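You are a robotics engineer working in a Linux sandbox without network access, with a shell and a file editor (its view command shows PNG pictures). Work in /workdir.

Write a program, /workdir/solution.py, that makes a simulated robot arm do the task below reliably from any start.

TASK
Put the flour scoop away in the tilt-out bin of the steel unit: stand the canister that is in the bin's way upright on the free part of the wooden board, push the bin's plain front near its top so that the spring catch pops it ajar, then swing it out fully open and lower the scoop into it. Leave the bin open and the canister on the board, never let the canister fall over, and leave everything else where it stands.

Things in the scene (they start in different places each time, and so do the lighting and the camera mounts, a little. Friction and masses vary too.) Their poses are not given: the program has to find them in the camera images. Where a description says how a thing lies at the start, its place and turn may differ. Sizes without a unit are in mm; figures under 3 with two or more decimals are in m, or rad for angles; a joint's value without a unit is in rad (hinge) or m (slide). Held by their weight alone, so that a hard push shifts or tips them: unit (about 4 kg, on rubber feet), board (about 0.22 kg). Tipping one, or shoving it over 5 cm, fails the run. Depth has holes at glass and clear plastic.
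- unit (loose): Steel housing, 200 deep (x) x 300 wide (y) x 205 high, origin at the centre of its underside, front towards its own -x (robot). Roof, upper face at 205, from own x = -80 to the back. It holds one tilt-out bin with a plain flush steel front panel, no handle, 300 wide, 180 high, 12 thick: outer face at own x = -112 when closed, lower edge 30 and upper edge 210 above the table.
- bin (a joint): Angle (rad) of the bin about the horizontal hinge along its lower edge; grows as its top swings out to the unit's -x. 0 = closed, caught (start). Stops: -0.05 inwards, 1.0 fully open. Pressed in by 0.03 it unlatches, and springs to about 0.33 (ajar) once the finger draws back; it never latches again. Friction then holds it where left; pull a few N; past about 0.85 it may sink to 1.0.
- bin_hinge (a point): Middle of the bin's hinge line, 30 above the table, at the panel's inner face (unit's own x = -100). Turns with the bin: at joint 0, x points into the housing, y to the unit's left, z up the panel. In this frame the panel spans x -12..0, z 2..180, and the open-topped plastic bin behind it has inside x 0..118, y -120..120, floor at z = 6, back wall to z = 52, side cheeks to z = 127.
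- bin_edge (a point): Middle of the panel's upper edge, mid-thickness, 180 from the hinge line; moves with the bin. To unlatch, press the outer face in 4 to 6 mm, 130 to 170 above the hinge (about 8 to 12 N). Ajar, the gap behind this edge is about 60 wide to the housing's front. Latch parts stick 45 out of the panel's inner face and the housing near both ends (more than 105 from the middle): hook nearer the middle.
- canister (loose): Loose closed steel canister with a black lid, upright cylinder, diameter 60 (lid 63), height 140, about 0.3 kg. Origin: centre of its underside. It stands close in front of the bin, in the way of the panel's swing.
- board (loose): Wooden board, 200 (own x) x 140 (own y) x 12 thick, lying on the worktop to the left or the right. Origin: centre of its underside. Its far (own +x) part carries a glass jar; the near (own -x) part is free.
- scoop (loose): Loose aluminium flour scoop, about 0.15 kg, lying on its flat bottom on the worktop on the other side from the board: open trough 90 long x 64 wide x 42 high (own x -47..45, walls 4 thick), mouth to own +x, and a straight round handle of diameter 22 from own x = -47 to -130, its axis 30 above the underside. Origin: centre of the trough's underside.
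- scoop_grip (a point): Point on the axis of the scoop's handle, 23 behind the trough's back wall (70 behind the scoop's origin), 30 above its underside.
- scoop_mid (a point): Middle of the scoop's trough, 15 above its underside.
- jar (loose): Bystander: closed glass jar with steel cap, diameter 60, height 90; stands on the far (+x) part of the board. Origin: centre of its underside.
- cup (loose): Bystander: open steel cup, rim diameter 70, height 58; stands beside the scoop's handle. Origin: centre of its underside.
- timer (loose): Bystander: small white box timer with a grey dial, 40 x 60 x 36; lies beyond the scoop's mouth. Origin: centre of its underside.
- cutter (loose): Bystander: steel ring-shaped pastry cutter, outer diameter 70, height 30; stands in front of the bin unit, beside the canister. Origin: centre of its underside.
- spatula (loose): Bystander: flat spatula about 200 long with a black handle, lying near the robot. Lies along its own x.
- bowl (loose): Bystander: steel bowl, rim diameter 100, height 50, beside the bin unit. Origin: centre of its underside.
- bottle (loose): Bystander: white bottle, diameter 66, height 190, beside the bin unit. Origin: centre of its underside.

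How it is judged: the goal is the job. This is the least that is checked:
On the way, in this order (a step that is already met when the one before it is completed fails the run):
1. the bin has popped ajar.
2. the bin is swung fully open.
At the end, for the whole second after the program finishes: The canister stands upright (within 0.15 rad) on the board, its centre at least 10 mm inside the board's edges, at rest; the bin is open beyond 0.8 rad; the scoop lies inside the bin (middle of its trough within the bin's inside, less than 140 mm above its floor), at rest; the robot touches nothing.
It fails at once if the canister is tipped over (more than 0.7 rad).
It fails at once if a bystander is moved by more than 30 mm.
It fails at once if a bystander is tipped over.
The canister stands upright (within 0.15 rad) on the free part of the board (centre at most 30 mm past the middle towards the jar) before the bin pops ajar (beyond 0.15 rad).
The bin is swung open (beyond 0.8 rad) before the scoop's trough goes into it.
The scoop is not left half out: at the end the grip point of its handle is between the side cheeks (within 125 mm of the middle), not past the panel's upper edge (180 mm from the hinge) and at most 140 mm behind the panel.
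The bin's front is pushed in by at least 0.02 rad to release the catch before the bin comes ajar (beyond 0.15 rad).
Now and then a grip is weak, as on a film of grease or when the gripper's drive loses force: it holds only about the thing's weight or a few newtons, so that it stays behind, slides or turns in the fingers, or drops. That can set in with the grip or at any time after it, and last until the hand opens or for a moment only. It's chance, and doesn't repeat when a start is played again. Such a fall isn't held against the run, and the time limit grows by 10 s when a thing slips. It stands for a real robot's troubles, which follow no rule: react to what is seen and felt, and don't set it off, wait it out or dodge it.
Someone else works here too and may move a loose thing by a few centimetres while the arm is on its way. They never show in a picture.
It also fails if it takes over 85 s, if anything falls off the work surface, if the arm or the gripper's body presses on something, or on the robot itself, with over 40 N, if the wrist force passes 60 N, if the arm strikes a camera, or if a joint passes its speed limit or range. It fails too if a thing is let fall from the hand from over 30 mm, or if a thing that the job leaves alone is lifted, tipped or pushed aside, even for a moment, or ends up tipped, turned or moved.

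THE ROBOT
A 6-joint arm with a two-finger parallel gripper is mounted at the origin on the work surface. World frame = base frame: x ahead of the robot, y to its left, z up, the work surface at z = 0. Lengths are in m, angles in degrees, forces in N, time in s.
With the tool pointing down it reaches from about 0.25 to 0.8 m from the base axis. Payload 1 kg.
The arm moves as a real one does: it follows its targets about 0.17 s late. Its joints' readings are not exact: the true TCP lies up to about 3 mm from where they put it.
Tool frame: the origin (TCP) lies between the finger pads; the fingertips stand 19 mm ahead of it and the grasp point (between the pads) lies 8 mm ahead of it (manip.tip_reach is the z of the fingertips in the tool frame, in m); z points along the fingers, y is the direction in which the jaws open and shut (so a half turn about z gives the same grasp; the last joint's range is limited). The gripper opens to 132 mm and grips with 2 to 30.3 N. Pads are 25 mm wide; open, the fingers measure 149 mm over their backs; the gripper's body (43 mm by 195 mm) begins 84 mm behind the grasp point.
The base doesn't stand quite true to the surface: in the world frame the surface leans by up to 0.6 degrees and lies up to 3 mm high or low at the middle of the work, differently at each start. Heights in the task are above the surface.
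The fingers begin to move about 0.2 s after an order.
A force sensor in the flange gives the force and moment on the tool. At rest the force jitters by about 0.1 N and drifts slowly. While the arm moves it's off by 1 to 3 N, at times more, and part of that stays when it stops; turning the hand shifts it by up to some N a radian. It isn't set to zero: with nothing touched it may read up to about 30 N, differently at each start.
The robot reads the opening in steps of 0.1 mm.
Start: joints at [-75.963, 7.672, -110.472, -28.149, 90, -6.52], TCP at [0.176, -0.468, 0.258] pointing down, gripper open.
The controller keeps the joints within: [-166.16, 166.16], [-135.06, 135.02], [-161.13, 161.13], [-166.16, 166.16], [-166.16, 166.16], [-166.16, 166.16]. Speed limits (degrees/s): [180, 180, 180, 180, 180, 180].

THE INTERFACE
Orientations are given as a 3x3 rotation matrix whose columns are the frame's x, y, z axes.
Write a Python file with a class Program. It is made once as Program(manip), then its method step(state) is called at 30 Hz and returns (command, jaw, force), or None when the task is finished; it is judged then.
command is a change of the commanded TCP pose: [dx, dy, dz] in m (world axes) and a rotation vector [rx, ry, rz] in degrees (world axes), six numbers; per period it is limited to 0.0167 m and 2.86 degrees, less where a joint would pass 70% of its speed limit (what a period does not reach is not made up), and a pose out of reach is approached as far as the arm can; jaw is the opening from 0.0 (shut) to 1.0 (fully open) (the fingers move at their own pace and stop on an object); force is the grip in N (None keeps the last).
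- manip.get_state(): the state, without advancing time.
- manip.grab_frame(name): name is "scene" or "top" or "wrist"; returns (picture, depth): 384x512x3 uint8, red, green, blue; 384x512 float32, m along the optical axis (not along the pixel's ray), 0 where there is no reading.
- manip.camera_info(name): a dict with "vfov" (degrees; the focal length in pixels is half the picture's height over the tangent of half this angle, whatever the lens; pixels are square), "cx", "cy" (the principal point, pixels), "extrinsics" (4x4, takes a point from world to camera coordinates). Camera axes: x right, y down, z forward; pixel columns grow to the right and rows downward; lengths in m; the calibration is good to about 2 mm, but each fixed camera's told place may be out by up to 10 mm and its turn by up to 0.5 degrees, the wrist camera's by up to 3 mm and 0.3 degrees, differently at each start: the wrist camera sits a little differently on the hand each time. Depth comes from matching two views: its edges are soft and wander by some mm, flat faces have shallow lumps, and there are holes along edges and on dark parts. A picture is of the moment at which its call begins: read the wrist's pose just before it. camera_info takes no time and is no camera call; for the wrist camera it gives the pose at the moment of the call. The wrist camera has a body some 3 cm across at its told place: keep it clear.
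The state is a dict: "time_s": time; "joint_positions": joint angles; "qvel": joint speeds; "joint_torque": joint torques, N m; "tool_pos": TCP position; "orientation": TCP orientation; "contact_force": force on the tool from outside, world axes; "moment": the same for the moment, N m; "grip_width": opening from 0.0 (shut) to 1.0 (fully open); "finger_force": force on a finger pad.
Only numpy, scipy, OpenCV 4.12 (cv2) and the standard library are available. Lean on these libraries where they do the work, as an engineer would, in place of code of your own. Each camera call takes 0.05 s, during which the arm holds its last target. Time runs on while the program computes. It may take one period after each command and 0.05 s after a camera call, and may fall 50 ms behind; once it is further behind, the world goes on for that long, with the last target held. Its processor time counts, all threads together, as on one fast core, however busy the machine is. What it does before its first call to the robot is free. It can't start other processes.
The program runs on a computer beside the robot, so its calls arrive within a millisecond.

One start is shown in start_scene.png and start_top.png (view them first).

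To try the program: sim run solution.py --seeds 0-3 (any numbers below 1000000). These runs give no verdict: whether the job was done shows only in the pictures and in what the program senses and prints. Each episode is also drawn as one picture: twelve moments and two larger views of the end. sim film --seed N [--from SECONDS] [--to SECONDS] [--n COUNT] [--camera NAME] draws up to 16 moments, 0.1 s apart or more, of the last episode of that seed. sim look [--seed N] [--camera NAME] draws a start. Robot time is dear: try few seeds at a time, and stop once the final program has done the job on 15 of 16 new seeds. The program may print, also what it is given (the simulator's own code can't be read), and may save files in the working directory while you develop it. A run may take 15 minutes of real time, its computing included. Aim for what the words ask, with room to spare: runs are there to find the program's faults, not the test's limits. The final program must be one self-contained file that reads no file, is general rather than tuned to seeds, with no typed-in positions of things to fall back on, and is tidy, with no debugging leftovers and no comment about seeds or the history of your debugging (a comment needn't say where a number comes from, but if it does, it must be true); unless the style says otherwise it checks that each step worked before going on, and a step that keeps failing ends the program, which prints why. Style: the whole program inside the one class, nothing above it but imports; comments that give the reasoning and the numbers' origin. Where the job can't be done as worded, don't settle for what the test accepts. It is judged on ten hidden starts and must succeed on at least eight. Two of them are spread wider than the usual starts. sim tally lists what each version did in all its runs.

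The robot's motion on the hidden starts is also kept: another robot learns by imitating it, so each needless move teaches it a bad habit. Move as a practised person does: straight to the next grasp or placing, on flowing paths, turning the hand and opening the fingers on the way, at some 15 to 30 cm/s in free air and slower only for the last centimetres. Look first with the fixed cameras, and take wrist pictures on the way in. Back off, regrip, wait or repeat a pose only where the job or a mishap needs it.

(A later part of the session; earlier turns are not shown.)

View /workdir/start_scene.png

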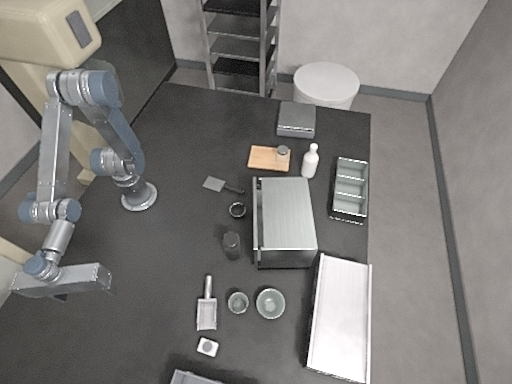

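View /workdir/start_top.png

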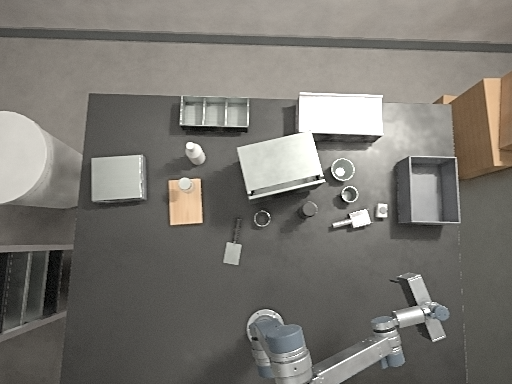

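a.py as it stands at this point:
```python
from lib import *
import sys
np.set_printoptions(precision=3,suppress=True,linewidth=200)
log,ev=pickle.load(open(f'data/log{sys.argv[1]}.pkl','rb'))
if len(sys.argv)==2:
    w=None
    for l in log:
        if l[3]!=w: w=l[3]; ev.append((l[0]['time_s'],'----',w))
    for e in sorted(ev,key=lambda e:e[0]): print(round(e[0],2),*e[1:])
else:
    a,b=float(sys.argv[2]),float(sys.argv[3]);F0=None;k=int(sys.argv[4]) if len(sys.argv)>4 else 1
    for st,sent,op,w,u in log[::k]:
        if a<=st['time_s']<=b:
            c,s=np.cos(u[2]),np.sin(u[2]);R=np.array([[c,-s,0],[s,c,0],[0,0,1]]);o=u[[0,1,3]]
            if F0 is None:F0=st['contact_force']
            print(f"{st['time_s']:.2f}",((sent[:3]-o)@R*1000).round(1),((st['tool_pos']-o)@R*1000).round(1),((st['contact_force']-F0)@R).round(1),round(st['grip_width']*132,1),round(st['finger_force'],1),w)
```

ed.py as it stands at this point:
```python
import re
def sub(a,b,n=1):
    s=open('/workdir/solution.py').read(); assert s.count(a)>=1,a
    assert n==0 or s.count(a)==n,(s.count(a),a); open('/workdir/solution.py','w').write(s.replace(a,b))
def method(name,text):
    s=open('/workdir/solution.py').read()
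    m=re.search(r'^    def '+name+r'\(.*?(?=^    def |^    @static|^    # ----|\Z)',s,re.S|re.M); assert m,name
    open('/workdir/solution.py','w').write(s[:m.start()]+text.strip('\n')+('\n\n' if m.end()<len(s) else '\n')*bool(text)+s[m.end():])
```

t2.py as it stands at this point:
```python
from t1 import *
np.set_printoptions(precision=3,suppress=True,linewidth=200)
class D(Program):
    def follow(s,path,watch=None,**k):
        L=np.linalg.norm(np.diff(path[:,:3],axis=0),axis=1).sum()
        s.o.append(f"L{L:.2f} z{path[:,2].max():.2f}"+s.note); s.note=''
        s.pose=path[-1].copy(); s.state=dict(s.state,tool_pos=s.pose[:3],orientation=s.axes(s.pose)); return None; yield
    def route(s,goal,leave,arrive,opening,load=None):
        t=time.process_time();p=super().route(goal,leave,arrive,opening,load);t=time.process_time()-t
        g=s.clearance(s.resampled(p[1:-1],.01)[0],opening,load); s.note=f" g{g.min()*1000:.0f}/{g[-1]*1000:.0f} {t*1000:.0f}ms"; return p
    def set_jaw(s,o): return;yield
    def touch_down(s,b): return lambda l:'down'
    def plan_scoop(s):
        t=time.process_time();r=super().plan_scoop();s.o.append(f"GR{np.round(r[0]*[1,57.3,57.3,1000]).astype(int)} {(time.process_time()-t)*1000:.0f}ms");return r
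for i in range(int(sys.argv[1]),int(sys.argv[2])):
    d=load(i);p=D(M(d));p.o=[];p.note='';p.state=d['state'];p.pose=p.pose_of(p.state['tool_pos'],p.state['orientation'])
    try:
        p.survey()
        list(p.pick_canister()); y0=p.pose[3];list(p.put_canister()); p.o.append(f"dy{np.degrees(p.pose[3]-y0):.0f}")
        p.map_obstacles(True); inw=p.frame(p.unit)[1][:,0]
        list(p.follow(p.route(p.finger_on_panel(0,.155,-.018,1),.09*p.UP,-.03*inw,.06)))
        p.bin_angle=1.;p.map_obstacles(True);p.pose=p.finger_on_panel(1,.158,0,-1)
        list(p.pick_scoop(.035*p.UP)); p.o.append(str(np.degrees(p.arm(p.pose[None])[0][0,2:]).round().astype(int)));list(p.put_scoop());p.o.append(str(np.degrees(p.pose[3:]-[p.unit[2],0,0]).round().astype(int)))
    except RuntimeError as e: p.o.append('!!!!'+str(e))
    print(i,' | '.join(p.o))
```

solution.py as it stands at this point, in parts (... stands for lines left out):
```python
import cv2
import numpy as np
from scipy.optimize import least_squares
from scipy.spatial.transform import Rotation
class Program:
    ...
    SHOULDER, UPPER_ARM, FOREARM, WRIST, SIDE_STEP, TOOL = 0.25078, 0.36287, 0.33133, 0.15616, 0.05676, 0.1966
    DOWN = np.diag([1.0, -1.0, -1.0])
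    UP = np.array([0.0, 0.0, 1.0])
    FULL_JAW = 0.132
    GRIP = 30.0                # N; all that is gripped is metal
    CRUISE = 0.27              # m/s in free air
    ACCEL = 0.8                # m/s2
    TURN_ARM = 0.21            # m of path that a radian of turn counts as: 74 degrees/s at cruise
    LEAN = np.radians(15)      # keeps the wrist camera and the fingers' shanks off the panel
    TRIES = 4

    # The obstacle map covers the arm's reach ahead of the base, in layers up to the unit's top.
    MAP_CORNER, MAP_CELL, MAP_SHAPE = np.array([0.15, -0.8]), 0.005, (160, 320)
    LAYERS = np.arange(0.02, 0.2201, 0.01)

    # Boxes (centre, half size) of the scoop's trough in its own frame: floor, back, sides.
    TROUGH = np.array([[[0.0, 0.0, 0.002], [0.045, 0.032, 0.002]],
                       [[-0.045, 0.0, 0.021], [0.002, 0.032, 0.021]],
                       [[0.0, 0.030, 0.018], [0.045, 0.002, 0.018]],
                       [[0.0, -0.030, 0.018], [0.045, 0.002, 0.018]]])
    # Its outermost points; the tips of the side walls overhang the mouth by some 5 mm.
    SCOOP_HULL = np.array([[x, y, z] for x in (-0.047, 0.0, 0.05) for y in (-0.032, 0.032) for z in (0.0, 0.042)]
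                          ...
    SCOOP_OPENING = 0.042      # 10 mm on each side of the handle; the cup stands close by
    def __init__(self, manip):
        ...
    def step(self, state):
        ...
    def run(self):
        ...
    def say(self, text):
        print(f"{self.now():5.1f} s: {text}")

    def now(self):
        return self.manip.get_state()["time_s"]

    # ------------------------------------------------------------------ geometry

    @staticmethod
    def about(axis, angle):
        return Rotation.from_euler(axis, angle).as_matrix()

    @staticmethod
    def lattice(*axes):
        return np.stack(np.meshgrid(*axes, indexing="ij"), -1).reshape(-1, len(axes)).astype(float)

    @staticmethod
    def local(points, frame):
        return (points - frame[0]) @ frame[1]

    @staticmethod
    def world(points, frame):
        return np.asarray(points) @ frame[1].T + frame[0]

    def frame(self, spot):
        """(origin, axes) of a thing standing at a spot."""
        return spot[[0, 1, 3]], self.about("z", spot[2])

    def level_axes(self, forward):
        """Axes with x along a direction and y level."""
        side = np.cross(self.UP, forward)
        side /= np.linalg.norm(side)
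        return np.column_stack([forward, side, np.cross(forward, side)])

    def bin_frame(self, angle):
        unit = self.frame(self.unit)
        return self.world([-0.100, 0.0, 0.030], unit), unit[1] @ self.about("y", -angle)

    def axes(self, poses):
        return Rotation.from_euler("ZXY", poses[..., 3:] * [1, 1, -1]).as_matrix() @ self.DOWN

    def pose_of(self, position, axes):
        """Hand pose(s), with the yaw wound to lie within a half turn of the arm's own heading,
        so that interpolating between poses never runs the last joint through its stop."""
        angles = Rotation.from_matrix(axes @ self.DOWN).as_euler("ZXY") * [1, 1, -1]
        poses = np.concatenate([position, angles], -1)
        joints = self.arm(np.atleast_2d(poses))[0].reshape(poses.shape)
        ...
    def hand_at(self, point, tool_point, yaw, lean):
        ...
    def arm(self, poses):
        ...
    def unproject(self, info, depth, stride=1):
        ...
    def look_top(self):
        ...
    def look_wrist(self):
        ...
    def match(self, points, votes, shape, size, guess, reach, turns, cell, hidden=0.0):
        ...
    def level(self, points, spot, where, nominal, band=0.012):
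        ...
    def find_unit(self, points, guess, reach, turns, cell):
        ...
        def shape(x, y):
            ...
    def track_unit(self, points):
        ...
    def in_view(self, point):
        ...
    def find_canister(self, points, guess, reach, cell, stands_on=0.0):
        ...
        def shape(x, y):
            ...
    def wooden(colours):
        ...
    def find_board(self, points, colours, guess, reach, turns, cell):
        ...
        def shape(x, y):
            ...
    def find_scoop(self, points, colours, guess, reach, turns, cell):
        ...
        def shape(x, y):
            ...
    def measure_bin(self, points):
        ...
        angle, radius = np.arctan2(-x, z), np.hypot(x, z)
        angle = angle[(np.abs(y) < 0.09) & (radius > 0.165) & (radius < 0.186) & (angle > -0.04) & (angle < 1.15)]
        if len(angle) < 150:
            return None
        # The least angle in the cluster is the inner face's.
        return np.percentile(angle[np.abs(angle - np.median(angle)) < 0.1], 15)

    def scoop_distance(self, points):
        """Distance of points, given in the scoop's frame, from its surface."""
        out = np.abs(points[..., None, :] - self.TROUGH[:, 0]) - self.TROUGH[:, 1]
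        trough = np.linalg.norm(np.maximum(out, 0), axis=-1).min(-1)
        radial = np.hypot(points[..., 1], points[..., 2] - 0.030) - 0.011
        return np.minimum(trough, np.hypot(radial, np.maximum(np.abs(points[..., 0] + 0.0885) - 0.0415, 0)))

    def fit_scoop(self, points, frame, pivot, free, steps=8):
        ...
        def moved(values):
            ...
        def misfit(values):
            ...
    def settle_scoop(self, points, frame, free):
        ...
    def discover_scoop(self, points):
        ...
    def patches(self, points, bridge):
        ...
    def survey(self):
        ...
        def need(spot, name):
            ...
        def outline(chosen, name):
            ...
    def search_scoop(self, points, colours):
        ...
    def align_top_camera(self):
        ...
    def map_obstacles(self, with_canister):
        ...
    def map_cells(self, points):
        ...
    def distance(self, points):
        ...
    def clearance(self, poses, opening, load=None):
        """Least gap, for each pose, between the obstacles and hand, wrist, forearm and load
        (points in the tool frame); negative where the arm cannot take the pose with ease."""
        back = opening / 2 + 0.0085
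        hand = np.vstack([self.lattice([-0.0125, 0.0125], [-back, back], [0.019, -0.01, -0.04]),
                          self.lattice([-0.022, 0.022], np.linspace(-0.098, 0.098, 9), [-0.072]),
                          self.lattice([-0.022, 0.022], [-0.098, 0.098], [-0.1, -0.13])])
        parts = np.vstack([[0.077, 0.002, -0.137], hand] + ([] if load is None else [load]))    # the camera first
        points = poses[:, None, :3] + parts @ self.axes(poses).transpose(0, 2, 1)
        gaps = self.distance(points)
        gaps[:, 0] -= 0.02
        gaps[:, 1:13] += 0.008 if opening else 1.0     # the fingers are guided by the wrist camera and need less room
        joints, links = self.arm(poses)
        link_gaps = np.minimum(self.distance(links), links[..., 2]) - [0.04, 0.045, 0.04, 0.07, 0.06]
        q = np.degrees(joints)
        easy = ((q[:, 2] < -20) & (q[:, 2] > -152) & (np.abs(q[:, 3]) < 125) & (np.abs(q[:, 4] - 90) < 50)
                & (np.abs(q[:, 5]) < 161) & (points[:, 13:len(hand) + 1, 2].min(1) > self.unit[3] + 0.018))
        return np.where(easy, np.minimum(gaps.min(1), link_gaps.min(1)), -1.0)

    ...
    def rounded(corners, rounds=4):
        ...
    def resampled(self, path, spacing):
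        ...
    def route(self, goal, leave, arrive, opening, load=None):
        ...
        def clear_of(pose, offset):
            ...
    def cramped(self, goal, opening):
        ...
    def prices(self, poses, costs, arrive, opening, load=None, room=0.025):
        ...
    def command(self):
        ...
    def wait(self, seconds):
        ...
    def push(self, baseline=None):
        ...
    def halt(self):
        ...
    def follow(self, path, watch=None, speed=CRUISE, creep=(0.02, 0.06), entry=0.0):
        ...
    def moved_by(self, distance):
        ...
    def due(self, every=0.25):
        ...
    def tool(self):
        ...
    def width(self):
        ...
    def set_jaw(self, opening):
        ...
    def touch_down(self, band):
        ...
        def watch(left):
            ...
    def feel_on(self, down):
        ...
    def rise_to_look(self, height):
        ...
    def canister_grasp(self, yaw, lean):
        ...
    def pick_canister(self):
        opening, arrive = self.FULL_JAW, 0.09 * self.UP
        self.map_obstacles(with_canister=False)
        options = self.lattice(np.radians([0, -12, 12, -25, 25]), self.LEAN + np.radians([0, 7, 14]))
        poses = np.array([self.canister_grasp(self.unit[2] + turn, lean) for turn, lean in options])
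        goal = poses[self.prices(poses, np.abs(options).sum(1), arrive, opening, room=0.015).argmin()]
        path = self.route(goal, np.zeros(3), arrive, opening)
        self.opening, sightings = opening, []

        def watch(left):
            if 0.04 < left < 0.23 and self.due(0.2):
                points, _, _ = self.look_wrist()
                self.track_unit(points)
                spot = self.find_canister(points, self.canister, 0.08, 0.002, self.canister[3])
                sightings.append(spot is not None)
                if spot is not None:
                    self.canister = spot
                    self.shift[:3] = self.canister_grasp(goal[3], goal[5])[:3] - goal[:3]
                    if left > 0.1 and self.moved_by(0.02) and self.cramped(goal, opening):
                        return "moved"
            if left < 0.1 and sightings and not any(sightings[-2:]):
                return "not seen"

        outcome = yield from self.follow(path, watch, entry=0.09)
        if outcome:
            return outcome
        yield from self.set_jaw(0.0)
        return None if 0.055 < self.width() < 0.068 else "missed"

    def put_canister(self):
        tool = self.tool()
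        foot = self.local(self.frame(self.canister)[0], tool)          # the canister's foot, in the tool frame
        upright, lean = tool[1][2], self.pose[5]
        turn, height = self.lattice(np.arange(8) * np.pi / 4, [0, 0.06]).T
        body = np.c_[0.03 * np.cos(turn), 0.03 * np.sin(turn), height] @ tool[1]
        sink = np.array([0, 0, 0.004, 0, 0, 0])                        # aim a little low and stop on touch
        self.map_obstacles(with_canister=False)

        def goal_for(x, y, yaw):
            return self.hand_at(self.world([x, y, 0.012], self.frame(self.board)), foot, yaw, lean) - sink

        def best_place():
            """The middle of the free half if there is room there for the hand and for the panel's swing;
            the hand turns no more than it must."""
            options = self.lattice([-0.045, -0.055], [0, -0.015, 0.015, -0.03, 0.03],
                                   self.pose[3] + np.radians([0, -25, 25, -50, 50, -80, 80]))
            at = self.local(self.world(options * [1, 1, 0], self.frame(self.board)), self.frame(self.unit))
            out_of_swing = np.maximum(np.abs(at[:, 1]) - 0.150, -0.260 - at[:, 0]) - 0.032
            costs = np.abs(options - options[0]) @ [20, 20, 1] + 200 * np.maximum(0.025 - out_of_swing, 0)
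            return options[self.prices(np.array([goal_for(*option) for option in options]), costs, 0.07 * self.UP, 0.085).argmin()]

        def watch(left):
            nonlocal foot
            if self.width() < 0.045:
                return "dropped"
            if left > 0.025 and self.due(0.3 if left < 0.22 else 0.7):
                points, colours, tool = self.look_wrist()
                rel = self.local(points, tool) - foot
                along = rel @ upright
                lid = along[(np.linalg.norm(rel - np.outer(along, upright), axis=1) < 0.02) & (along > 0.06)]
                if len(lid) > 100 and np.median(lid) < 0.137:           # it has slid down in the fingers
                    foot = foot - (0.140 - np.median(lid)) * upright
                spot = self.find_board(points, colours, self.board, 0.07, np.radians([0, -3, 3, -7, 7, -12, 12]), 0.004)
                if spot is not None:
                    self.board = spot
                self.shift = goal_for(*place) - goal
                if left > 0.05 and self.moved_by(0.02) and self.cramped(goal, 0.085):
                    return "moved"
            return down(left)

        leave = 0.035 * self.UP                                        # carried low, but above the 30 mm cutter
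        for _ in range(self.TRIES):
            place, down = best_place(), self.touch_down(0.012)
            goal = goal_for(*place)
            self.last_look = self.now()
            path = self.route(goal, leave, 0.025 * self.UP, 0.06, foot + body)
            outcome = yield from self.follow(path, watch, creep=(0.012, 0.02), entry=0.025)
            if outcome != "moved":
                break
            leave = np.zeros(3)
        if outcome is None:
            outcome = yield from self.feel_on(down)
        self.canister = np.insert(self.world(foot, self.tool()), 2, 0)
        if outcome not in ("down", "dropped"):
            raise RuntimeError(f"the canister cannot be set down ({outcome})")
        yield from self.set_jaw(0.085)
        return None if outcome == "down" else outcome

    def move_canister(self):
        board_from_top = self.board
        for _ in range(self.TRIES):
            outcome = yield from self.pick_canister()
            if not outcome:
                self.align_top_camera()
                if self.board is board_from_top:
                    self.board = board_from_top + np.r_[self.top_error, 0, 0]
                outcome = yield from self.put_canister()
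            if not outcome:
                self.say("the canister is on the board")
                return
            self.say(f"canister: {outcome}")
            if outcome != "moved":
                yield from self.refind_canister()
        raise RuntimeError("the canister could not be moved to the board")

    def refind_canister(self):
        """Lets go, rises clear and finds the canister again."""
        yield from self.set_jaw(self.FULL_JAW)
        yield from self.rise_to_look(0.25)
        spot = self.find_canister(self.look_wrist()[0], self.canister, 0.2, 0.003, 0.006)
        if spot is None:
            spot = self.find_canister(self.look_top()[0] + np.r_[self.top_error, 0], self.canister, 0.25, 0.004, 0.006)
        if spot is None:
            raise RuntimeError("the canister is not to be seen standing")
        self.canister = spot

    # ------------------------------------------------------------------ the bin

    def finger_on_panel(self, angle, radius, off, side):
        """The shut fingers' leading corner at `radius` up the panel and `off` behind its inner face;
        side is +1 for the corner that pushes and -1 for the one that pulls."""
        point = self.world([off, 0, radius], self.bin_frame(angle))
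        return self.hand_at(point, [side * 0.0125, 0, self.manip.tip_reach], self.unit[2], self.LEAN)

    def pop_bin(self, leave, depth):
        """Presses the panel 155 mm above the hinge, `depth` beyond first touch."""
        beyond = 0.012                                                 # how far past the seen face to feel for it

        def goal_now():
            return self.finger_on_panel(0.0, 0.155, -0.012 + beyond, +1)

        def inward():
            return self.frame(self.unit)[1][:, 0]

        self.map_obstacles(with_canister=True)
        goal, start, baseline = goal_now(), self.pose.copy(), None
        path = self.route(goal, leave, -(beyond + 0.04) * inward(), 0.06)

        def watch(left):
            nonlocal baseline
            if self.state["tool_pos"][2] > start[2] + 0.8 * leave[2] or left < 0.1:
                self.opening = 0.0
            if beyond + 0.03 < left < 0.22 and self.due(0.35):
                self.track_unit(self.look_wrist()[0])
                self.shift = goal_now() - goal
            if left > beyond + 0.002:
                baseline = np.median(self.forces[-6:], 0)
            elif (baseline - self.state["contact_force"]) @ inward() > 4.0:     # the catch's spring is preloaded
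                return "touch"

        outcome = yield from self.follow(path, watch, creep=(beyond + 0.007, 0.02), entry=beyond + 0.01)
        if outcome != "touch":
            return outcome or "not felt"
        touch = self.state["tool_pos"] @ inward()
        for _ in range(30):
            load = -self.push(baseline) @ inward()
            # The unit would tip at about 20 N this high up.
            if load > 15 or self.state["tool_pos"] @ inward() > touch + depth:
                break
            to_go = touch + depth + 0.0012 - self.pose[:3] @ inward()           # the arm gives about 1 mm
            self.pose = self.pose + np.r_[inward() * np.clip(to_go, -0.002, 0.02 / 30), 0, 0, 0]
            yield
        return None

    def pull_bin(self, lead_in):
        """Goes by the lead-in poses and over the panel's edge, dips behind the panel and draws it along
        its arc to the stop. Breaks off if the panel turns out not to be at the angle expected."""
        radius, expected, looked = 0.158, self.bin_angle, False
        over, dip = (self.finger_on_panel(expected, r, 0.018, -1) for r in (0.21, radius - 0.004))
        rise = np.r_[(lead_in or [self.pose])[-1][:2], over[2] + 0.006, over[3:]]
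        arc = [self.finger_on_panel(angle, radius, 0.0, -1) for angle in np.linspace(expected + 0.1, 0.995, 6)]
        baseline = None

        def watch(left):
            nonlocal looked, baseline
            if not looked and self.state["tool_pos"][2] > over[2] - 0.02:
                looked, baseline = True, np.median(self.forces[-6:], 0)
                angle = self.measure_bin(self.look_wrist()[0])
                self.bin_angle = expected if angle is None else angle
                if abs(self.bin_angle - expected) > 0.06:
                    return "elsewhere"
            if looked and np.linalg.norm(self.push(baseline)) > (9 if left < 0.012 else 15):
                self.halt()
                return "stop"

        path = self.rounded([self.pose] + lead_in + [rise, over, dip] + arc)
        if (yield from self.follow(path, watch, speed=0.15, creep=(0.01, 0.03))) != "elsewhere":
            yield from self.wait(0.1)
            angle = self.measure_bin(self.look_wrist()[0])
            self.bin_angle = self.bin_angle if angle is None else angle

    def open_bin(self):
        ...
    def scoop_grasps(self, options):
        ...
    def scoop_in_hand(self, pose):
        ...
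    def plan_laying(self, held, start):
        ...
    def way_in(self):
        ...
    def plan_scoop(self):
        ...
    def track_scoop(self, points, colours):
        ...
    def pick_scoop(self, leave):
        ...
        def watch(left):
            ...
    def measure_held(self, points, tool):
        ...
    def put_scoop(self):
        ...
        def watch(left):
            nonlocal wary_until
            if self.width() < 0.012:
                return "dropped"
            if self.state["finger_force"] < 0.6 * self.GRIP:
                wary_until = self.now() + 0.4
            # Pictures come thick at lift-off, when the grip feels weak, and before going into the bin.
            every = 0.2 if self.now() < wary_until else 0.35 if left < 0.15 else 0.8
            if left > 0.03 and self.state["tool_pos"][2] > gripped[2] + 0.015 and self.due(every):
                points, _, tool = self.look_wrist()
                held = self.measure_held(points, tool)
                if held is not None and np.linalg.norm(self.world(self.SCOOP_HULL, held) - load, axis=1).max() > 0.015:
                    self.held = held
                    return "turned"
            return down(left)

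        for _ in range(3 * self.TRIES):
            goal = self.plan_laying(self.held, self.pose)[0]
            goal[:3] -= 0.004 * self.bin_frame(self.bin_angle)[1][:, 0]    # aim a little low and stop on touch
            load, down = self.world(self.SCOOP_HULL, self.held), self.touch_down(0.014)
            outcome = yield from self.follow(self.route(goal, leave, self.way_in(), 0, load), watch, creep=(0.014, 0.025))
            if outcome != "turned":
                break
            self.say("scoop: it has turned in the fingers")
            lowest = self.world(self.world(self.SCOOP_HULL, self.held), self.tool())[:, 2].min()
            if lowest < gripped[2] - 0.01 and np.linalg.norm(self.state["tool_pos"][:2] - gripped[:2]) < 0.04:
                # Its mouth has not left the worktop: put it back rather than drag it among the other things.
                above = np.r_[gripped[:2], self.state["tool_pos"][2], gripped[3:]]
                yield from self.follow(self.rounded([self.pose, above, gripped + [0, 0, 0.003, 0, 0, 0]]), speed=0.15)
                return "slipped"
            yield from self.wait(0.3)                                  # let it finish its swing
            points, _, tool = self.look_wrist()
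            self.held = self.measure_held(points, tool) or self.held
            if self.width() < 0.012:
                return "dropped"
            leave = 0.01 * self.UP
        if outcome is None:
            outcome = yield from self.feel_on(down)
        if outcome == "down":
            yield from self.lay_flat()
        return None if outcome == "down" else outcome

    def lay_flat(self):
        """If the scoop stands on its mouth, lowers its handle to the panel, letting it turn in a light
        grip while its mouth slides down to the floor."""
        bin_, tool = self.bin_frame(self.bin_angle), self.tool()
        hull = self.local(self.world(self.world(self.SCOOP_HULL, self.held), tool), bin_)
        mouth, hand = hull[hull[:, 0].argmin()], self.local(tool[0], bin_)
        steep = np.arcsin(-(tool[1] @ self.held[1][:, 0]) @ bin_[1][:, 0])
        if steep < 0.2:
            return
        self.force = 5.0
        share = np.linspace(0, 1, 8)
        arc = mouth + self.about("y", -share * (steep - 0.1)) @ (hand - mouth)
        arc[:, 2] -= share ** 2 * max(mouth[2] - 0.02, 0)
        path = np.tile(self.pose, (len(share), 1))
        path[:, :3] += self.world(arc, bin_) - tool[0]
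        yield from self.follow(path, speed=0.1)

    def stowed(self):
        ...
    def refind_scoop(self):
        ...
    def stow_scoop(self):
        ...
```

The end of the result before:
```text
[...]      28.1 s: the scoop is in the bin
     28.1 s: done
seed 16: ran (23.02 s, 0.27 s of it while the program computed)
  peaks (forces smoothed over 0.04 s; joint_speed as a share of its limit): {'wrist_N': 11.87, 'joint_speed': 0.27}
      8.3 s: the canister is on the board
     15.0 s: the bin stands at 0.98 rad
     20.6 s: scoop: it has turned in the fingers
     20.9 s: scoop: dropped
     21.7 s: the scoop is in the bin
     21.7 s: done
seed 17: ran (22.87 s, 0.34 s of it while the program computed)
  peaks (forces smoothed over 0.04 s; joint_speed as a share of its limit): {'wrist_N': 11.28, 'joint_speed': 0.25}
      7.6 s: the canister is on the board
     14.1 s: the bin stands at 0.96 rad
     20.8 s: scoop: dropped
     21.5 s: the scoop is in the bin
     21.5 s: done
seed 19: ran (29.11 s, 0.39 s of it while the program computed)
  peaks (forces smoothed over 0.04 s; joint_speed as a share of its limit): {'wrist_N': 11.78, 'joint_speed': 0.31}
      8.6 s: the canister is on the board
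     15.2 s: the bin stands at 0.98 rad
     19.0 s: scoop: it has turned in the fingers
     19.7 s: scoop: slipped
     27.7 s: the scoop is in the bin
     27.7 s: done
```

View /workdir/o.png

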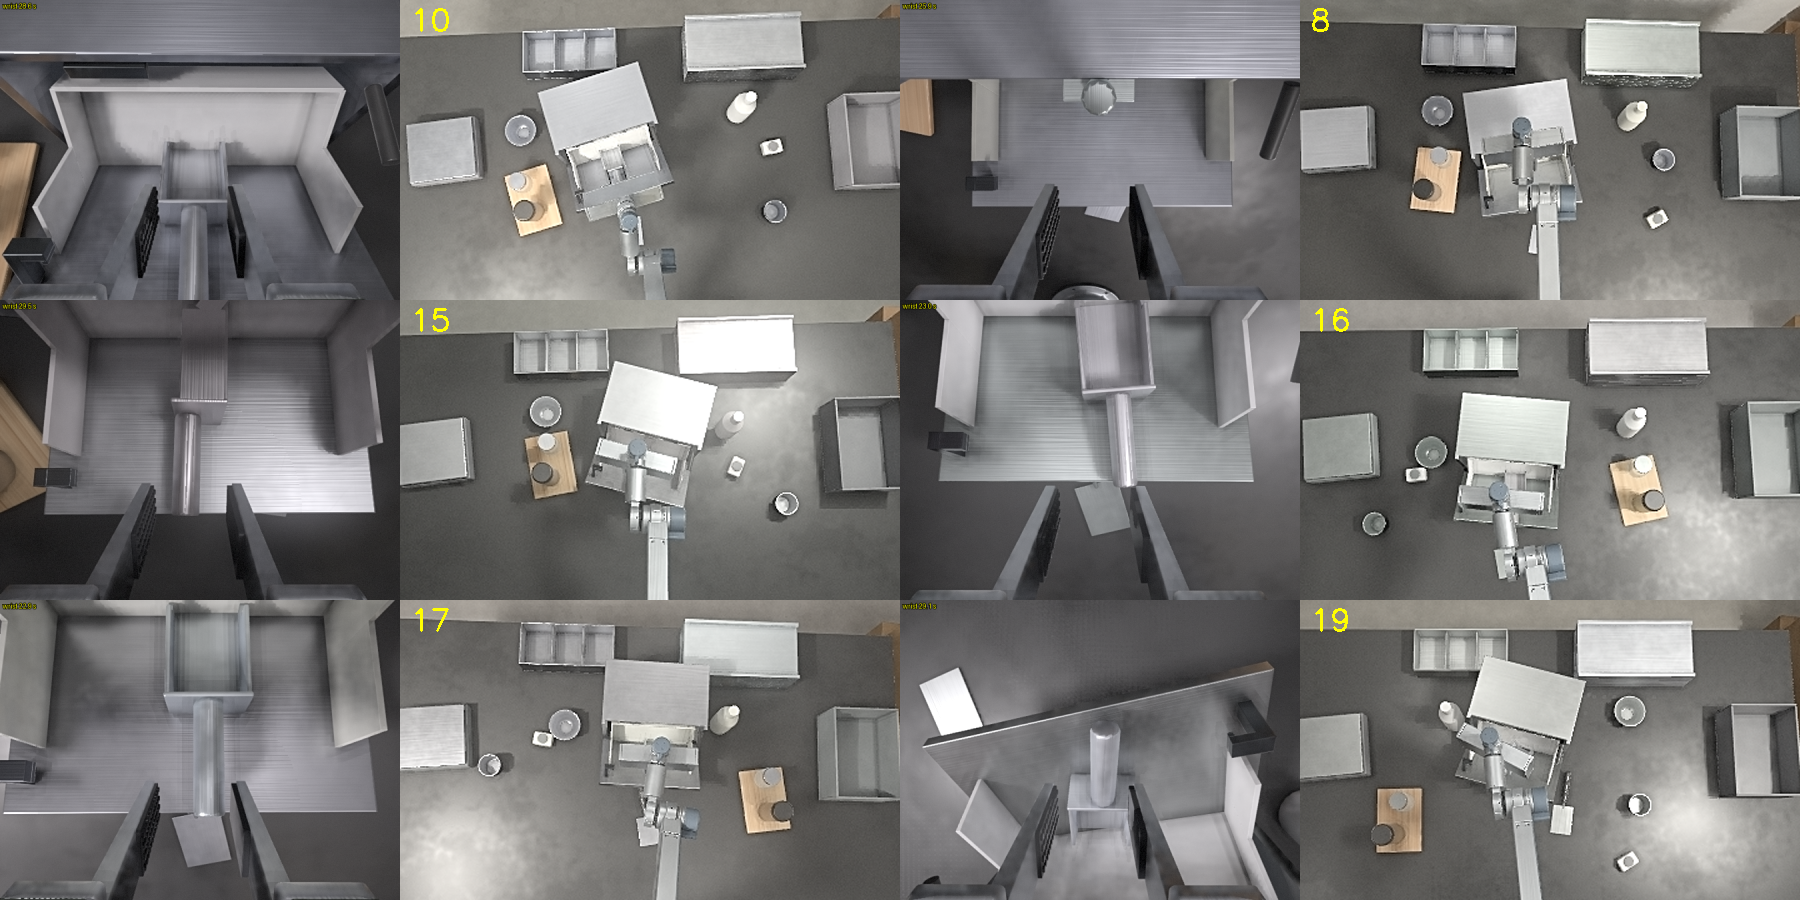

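```bash
cd /workdir; python3 a.py 10 | tail -32; python3 a.py 10 24.6 27 2; python3 a.py 8 | tail -20;python3 a.py 8 21.8 23.5 3; sim film --seed 10 --from 22.5 --to 27 --n 12 --camera wrist
```

```text
20.85 held (array([ 36.7,  -0. , -63.4]), 84.4)
21.18 ---- put_scoop/follow
21.23 held (array([ 37. ,  -0. , -62.9]), 84.0)
21.45 held (array([ 38.6,  -0. , -62.7]), 83.6)
21.67 held (array([ 36.5,  -0. , -63.5]), 84.3)
21.88 held (array([ 38.1,  -0. , -62.7]), 83.2)
22.1 held (array([ 37.8,  -0. , -63. ]), 83.9)
22.32 held (array([ 36.4,  -0. , -63.2]), 84.4)
22.53 held (array([ 36.6,  -0. , -63.3]), 84.3)
22.75 held (array([ 40.4,  -0. , -60.1]), 80.1)
22.92 ---- put_scoop/wait
22.97 held (array([ 31. ,  -0. , -60.4]), 62.9)
23.27 ---- put_scoop/follow
23.32 held (array([ 64.6,  -0. , -32.3]), 36.9)
23.53 held (array([ 65.1,  -0. , -27.4]), 34.0)
23.75 held (array([ 60.4,  -0. , -35. ]), 40.4)
23.97 held (array([ 60. ,  -0. , -34.8]), 41.5)
24.13 ---- put_scoop/wait
24.18 held (array([ 46.,  -0., -48.]), 51.9)
24.48 ---- put_scoop/follow
24.53 held (array([ 46. ,  -0. , -47.6]), 51.0)
24.75 held (array([ 46.4,  -0. , -47.6]), 51.3)
24.97 held (array([ 45.6,  -0. , -48.1]), 51.5)
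25.18 held (array([ 46.2,  -0. , -47.8]), 51.5)
25.4 held (array([ 40.9,  -0. , -51. ]), 55.2)
25.73 ---- put_scoop/lay_flat/follow
26.2 ---- refind_scoop/set_jaw/wait
26.5 ---- refind_scoop/set_jaw
26.53 ---- refind_scoop/rise_to_look/follow
27.13 ---- refind_scoop/rise_to_look/wait
27.23 ---- 
27.28 settle_scoop [0.517 0.119 0.124] [-14.1  64.9 -16. ] 0.71
24.60 [-165.6   -7.9  228.9] [-164.6   -9.   227.6] [0. 0. 0.] 22.0 2.0 put_scoop/follow
24.67 [-165.6   -7.9  236.4] [-164.7   -9.   227.4] [-0.   0.   0.1] 22.0 2.0 put_scoop/follow
24.78 [-165.5   -7.8  245.6] [-165.8   -8.7  228.2] [ 0.3  0.3 -0.3] 22.0 2.0 put_scoop/follow
24.85 [-163.3   -6.4  244. ] [-166.5   -8.5  232.3] [ 0.5 -0.2 -0.7] 22.0 2.0 put_scoop/follow
24.92 [-159.5   -3.9  234.5] [-167.    -8.1  237.6] [ 0.2  0.1 -0.4] 22.0 2.0 put_scoop/follow
25.03 [-156.3   -2.2  223.6] [-164.    -6.6  243.9] [ 0.1 -0.4  1.8] 22.0 2.0 put_scoop/follow
25.10 [-153.8   -1.9  208.7] [-161.7   -5.4  242.2] [-0.1  0.5  0.6] 22.0 2.0 put_scoop/follow
25.22 [-150.    -1.9  184. ] [-156.8   -3.   227.2] [-0.2  1.  -0.7] 22.0 2.0 put_scoop/follow
25.28 [-147.6   -1.9  168.1] [-154.7   -2.4  216. ] [ 0.8  1.1 -0.5] 22.0 2.0 put_scoop/follow
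25.35 [-145.1   -1.9  151.8] [-151.7   -2.2  202.7] [-0.2  0.1 -0.3] 22.0 2.0 put_scoop/follow
25.47 [-144.    -1.9  144.4] [-148.4   -2.1  175.4] [ 1.  -0.1  1.1] 22.0 2.0 put_scoop/follow
25.53 [-143.4   -1.9  140.6] [-146.6   -2.   165. ] [-1.   1.4  4.8] 24.3 2.0 put_scoop/follow
25.60 [-143.1   -1.9  138.8] [-144.9   -1.8  156.3] [-1.4 -0.1  4.7] 22.5 2.0 put_scoop/follow
25.67 [-142.9   -1.9  137.1] [-143.8   -1.8  149.5] [-2.5  1.4  3.9] 22.0 2.0 put_scoop/follow
25.73 [-144.    -1.8  146.6] [-142.9   -1.8  146.1] [-5.8  2.6 15.4] 22.0 7.9 put_scoop/lay_flat/follow
25.80 [-147.5   -1.8  148.2] [-141.4   -1.7  146.5] [-7.6  3.2 19.3] 22.0 10.2 put_scoop/lay_flat/follow
25.87 [-153.5   -1.8  148.7] [-141.3   -1.7  146.8] [-2.1  2.1  8. ] 22.0 6.8 put_scoop/lay_flat/follow
25.93 [-155.3   -1.8  143.5] [-143.3   -1.6  147.1] [ 1.3 -1.4 -0.2] 22.0 2.0 put_scoop/lay_flat/follow
26.00 [-153.6   -1.8  137.2] [-147.7   -0.5  147.4] [1.4 0.1 0.6] 22.0 2.6 put_scoop/lay_flat/follow
26.07 [-151.    -1.8  131. ] [-151.4    0.1  146.6] [0.8 1.4 1. ] 22.0 2.6 put_scoop/lay_flat/follow
26.13 [-148.    -1.8  125.5] [-152.3   -0.2  144.7] [ 1.5 -0.3  1.6] 22.0 2.9 put_scoop/lay_flat/follow
26.20 [-150.4   -0.7  139. ] [-151.2   -0.5  142.6] [-13.2   1.   28.8] 22.0 15.3 refind_scoop/set_jaw/wait
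26.27 [-151.2   -0.5  142.6] [-146.9   -0.7  143.8] [-17.8   3.5  44.2] 22.0 23.6 refind_scoop/set_jaw/wait
26.33 [-151.2   -0.5  142.6] [-145.8   -0.8  144.4] [-10.5   3.1  28.4] 22.0 18.3 refind_scoop/set_jaw/wait
26.40 [-151.2   -0.5  142.6] [-146.8   -0.8  144.5] [-3.   2.  12.4] 21.8 11.1 refind_scoop/set_jaw/wait
26.47 [-151.2   -0.5  142.6] [-148.6   -1.4  144.2] [-2.7 -0.8  6.3] 30.0 2.7 refind_scoop/set_jaw/wait
26.53 [-151.9   -0.5  143.5] [-149.7   -1.2  143.6] [-0.8 -0.8  5.5] 39.0 2.1 refind_scoop/rise_to_look/follow
26.60 [-154.2   -0.5  146.7] [-150.1   -1.1  143.4] [-1.  -0.7  5.9] 41.2 2.3 refind_scoop/rise_to_look/follow
26.67 [-158.9   -0.5  152.9] [-151.    -0.9  143.4] [ 0.3 -0.6  2.5] 41.7 1.0 refind_scoop/rise_to_look/follow
26.73 [-165.6   -0.5  162. ] [-153.    -0.5  144.2] [1.1 0.1 1.2] 41.9 0.2 refind_scoop/rise_to_look/follow
26.80 [-174.3   -0.5  174. ] [-156.4   -0.2  148.3] [ 1.4 -0.   1. ] 42.0 0.0 refind_scoop/rise_to_look/follow
26.87 [-182.    -0.5  185.8] [-161.4   -0.3  155.2] [-0.  -1.4 -0.9] 42.0 0.0 refind_scoop/rise_to_look/follow
26.93 [-186.4   -0.5  195.2] [-168.    -0.3  164.6] [0.2 0.3 0.5] 42.0 0.0 refind_scoop/rise_to_look/follow
27.00 [-187.    -0.5  202.1] [-175.1   -0.4  175.5] [-0.7  0.2  0.9] 42.0 0.0 refind_scoop/rise_to_look/follow
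19.17 held (array([ 1.3, -0. ,  7.9]), 44.9)
19.47 ---- put_scoop/follow
19.52 held (array([ 5.1, -0. , 12.7]), 75.7)
19.73 held (array([ 5.8, -0. , 11.8]), 76.3)
19.95 held (array([ 5.6, -0. , 11.7]), 76.6)
20.17 held (array([ 5.8, -0. , 12.4]), 76.4)
20.38 held (array([ 5.8, -0. , 12. ]), 76.4)
20.6 held (array([ 5.5, -0. , 10.9]), 76.4)
20.82 held (array([ 5.8, -0. , 11.8]), 76.6)
21.03 held (array([ 5.7, -0. , 11.7]), 76.6)
21.25 held (array([ 5.8, -0. , 12.3]), 76.5)
21.47 held (array([ 5.7, -0. , 12.2]), 76.5)
21.68 held (array([ 5.5, -0. , 12.1]), 76.8)
22.42 ---- put_scoop/feel_on
23.42 ---- refind_scoop/set_jaw/wait
23.72 ---- refind_scoop/set_jaw
23.75 ---- refind_scoop/rise_to_look/follow
24.35 ---- refind_scoop/rise_to_look/wait
24.48 ---- 
24.53 settle_scoop [0.542 0.067 0.102] [117.4  82.5 -72. ] 0.98
21.82 [-154.4   -0.   216.1] [-156.9   -1.   244.7] [0. 0. 0.] 22.0 2.0 put_scoop/follow
21.92 [-154.    -0.   213.1] [-155.1   -0.9  231.4] [-1.4 -0.4 -0.5] 22.0 2.0 put_scoop/follow
22.02 [-153.6   -0.   210.7] [-154.2   -0.9  222.5] [ 0.6 -0.5 -0.2] 22.0 2.0 put_scoop/follow
22.12 [-153.2   -0.   208.2] [-153.5   -0.8  217.2] [-1.3 -0.8 -0.5] 22.0 2.0 put_scoop/follow
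22.22 [-152.8   -0.   205.7] [-153.1   -0.7  213.5] [-0.7 -0.7 -0.3] 22.0 2.0 put_scoop/follow
22.32 [-152.6   -0.   203.8] [-152.8   -0.7  210.2] [-0.5 -0.2 -0.6] 22.0 2.0 put_scoop/follow
22.42 [-152.4   -0.   202.6] [-152.6   -0.6  207.3] [-0.1  0.8 -0.6] 22.0 2.0 put_scoop/feel_on
22.52 [-152.4   -0.   201.1] [-152.5   -0.6  205.2] [ 0.3  0.4 -0.5] 22.0 2.0 put_scoop/feel_on
22.62 [-152.4   -0.   199.6] [-152.3   -0.6  203.7] [ 0.  -0.5  0.3] 22.0 2.0 put_scoop/feel_on
22.72 [-152.4   -0.   198.1] [-152.3   -0.6  202.1] [-0.1  0.1 -0.2] 22.0 2.0 put_scoop/feel_on
22.82 [-152.4   -0.   196.6] [-152.4   -0.6  200.5] [-0.5 -1.   0.2] 22.0 2.0 put_scoop/feel_on
22.92 [-152.4   -0.   195.1] [-152.4   -0.6  199. ] [-0.7 -0.4  0.3] 22.0 2.0 put_scoop/feel_on
23.02 [-152.4   -0.   193.6] [-152.4   -0.6  197.4] [-0.4  0.5 -0.1] 22.0 2.0 put_scoop/feel_on
23.12 [-152.4   -0.   192.1] [-152.4   -0.6  195.9] [0.  0.5 0.4] 22.0 2.0 put_scoop/feel_on
23.22 [-152.4   -0.   190.6] [-152.4   -0.6  194.4] [0.2 0.2 0.4] 22.0 2.0 put_scoop/feel_on
23.32 [-152.4   -0.   189.1] [-152.4   -0.6  192.9] [-0.3 -0.5 -0.6] 22.0 2.0 put_scoop/feel_on
23.42 [-152.4   -0.   188.1] [-152.4   -0.6  191.4] [-0.4 -0.1 -0.1] 22.0 2.0 refind_scoop/set_jaw/wait
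picture: /workdir/pics/part_2_10.png
```

```bash
cd /workdir; cat > e12.py <<'E'
from ed import *
sub('''        if outcome is None:
            outcome = yield from self.feel_on(down)
        if outcome == "down":
            yield from self.lay_flat()
        return None if outcome == "down" else outcome
''','''        if outcome not in (None, "down"):
            return outcome
        if outcome is None:
            yield from self.feel_on(down)                              # a weak grip may pass on no touch at all
        yield from self.lay_flat()
        return None
''')
sub('''        hull = self.local(self.world(self.world(self.SCOOP_HULL, self.held), tool), bin_)
''','''        hull = self.local(self.world(self.world(self.SCOOP_HULL[self.SCOOP_HULL[:, 0] > 0], self.held), tool), bin_)
''')
sub("max(mouth[2] - 0.02, 0)","max(mouth[2] - 0.03, 0)")
sub('''        yield from self.follow(path, speed=0.1)
''','''        baseline = np.median(self.forces[-30:], 0)

        def watch(left):
            if left < 0.7 * np.linalg.norm(arc[-1] - arc[0]) and np.linalg.norm(self.push(baseline)) > 7:
                self.halt()
                return "jammed"

        yield from self.follow(path, watch, speed=0.08)
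''')
sub('''        out = np.abs(points[..., None, :] - self.TROUGH[:, 0]) - self.TROUGH[:, 1]
        trough = np.linalg.norm(np.maximum(out, 0), axis=-1).min(-1)
''','''        trough = self.box_distance(points, self.TROUGH)
''')
sub('''    def scoop_distance(''','''    @staticmethod
    def box_distance(points, boxes):
        return np.linalg.norm(np.maximum(np.abs(points[..., None, :] - boxes[:, 0]) - boxes[:, 1], 0), axis=-1).min(-1)

    def track_open_bin(self, points):
        """Whether the points show the open bin somewhere else than thought; if so the unit's spot is corrected."""
        x, y, z = self.local(points, self.bin_frame(self.bin_angle)).T
        points = points[(np.abs(x - 0.01) < 0.045) & (np.abs(y) < 0.14) & (np.abs(z - 0.09) < 0.085)
                        & (points[:, 2] > self.unit[3] + 0.04)]
        if len(points) < 4000:
            return False
        own, unit = self.local(points[::len(points) // 150], self.frame(self.unit)), self.frame(self.unit)
        hinge, tilt = np.array([-0.100, 0.0, 0.030]), self.about("y", -self.bin_angle)

        def misfit(moves):
            seen = (own - moves[:, None] * [1, 1, 0]) @ self.about("z", moves[:, 2])
            return np.minimum(self.box_distance((seen - hinge) @ tilt, self.BIN), 0.01).mean(1)

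        present = misfit(np.zeros((1, 3)))[0]
        if present < 0.005:
            return False
        moves = self.lattice(np.arange(-0.05, 0.051, 0.005), np.arange(-0.045, 0.046, 0.015), np.radians([0, -5, 5]))
        scores = misfit(moves) + np.abs(moves) @ [0.002, 0.005, 0.002]
        if scores.min() > 0.4 * present:
            return False
        x, y, turn = moves[scores.argmin()]
        self.unit = np.insert(self.world([x, y, 0], unit), 2, self.unit[2] + turn)
        return True

    def scoop_distance(''')
sub('''    # Boxes (centre, half size) of the scoop's''','''    # Boxes (centre, half size) of the bin in the hinge's frame: panel, floor, cheeks.
    BIN = np.array([[[-0.002, 0.0, 0.091], [0.002, 0.150, 0.089]],
                    [[0.059, 0.0, 0.004], [0.059, 0.120, 0.002]],
                    [[0.030, 0.122, 0.064], [0.030, 0.002, 0.063]],
                    [[0.030, -0.122, 0.064], [0.030, 0.002, 0.063]]])
    # The same for the scoop's''')
sub('''                    self.held = held
                    return "turned"
''','''                    self.held = held
                    return "turned"
                if self.track_open_bin(points[np.linalg.norm(points - self.world(load.mean(0), tool), axis=1) > 0.1]):
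                    return "moved"
''')
sub('''            if outcome != "turned":
                break
''','''            leave = 0.01 * self.UP
            if outcome == "moved":
                self.say("the unit has been moved")
                self.map_obstacles(with_canister=True)
                continue
            if outcome != "turned":
                break
''')
sub('''                return "dropped"
            leave = 0.01 * self.UP
''','''                return "dropped"
''')
sub("(q[:, 2] > -152)","(q[:, 2] > -155)")
sub('''self.LEAN + np.radians([0, 7, 14]))''','''self.LEAN + np.radians([0, 7, 14, -6, -12]))''')
sub("np.abs(options).sum(1), arrive","np.abs(options - options[0]).sum(1), arrive")
sub("def finger_on_panel(self, angle, radius, off, side):","def finger_on_panel(self, angle, radius, off, side, lean=LEAN):")
sub("self.manip.tip_reach], self.unit[2], self.LEAN)","self.manip.tip_reach], self.unit[2], lean)")
sub('''        arc = [self.finger_on_panel(angle, radius, 0.0, -1) for angle in np.linspace(expected + 0.1, 0.995, 6)]
''','''        # With the unit near the base the hand straightens as it pulls, lest the elbow fold too far.
        for lean in self.LEAN - np.radians([0, 10, 20, 30]):
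            arc = [self.finger_on_panel(angle, radius, 0.0, -1, now)
                   for angle, now in np.linspace([expected + 0.1, self.LEAN], [0.995, lean], 6)]
            if np.degrees(self.arm(np.array(arc))[0][:, 2].min()) > -147:
                break
''')
sub('''        goal, start, baseline = goal_now(), self.pose.copy(), None
''','''        goal, start, baseline, unchecked = goal_now(), self.pose.copy(), None, ["wrist", "top"] * (leave[2] > 0)
''')
sub('''            if self.state["tool_pos"][2] > start[2] + 0.8 * leave[2] or left < 0.1:
                self.opening = 0.0
''','''            if self.state["tool_pos"][2] > start[2] + 0.8 * leave[2] or left < 0.1:
                self.opening = 0.0
                # The canister is checked in passing: from just above it, or else once the arm has moved on.
                if unchecked and (unchecked[0] == "wrist" or left < 0.1):
                    if self.canister_stands(unchecked.pop(0)):
                        unchecked.clear()
                    elif not unchecked:
                        raise RuntimeError("the canister is not standing on the board")
''')
sub('''    def refind_canister(self):''','''    def canister_stands(self, camera):
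        """Whether that camera shows the canister upright and well inside the board's free part."""
        points = self.look_wrist()[0] if camera == "wrist" else self.look_top()[0] + np.r_[self.top_error, self.board[3]]
        spot = self.find_canister(points, self.canister, 0.06, 0.003, self.canister[3])
        if spot is None:
            return False
        self.canister = spot
        x, y, _ = self.local(self.frame(spot)[0], self.frame(self.board))
        return -0.085 < x < 0.02 and abs(y) < 0.055

    def refind_canister(self):''')
sub('''                self.say("the canister is on the board")''','''                self.say("the canister is set down")''')
E
python3 e12.py
cat > t7.py <<'E'
exec(open('t2.py').read().split('for i in range')[0])
rng=np.random.default_rng(0);bad=0
for i in range(48):
  for rep in range(3):
    d=load(i);a=np.radians(rng.uniform(-12,12));T=np.eye(4);T[:2,:2]=[[np.cos(a),-np.sin(a)],[np.sin(a),np.cos(a)]];c=np.array([.6,0]);T[:2,3]=c-T[:2,:2]@c+[rng.choice([-.05,.05]),rng.uniform(-.05,.05)]
    d['top'][0]['extrinsics']=d['top'][0]['extrinsics']@np.linalg.inv(T)
    p=D(M(d));p.o=[];p.note='';p.state=d['state'];p.pose=p.pose_of(p.state['tool_pos'],p.state['orientation'])
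    try:
        p.survey();p.o.append(str(p.unit[:3].round(2)))
        list(p.pick_canister()); list(p.put_canister())
        p.map_obstacles(True); inw=p.frame(p.unit)[1][:,0]
        list(p.follow(p.route(p.finger_on_panel(0,.155,-.018,1),.09*p.UP,-.03*inw,.06)))
        p.bin_angle=.33
        class W(D):pass
        p.wait=lambda t:iter(());p.look_wrist=lambda:[np.zeros((1,3))];list(p.pull_bin([]));p.o[-1]=f"q3 {np.degrees(p.arm(p.pose[None])[0][0,2]):.0f}"
        p.bin_angle=1.;p.map_obstacles(True)
        list(p.pick_scoop(.035*p.UP));p.lay_flat=lambda:iter(());list(p.put_scoop())
    except RuntimeError as e: p.o.append('!!!!'+str(e))
    t=' | '.join(p.o)
    import re
    if '!!' in t or min(map(int,re.findall(r' g(-?\d+)/',t)))<8: print(i,t)
E
OMP_NUM_THREADS=1 python3 t7.py | sed 's/ [0-9]*ms//g'
```

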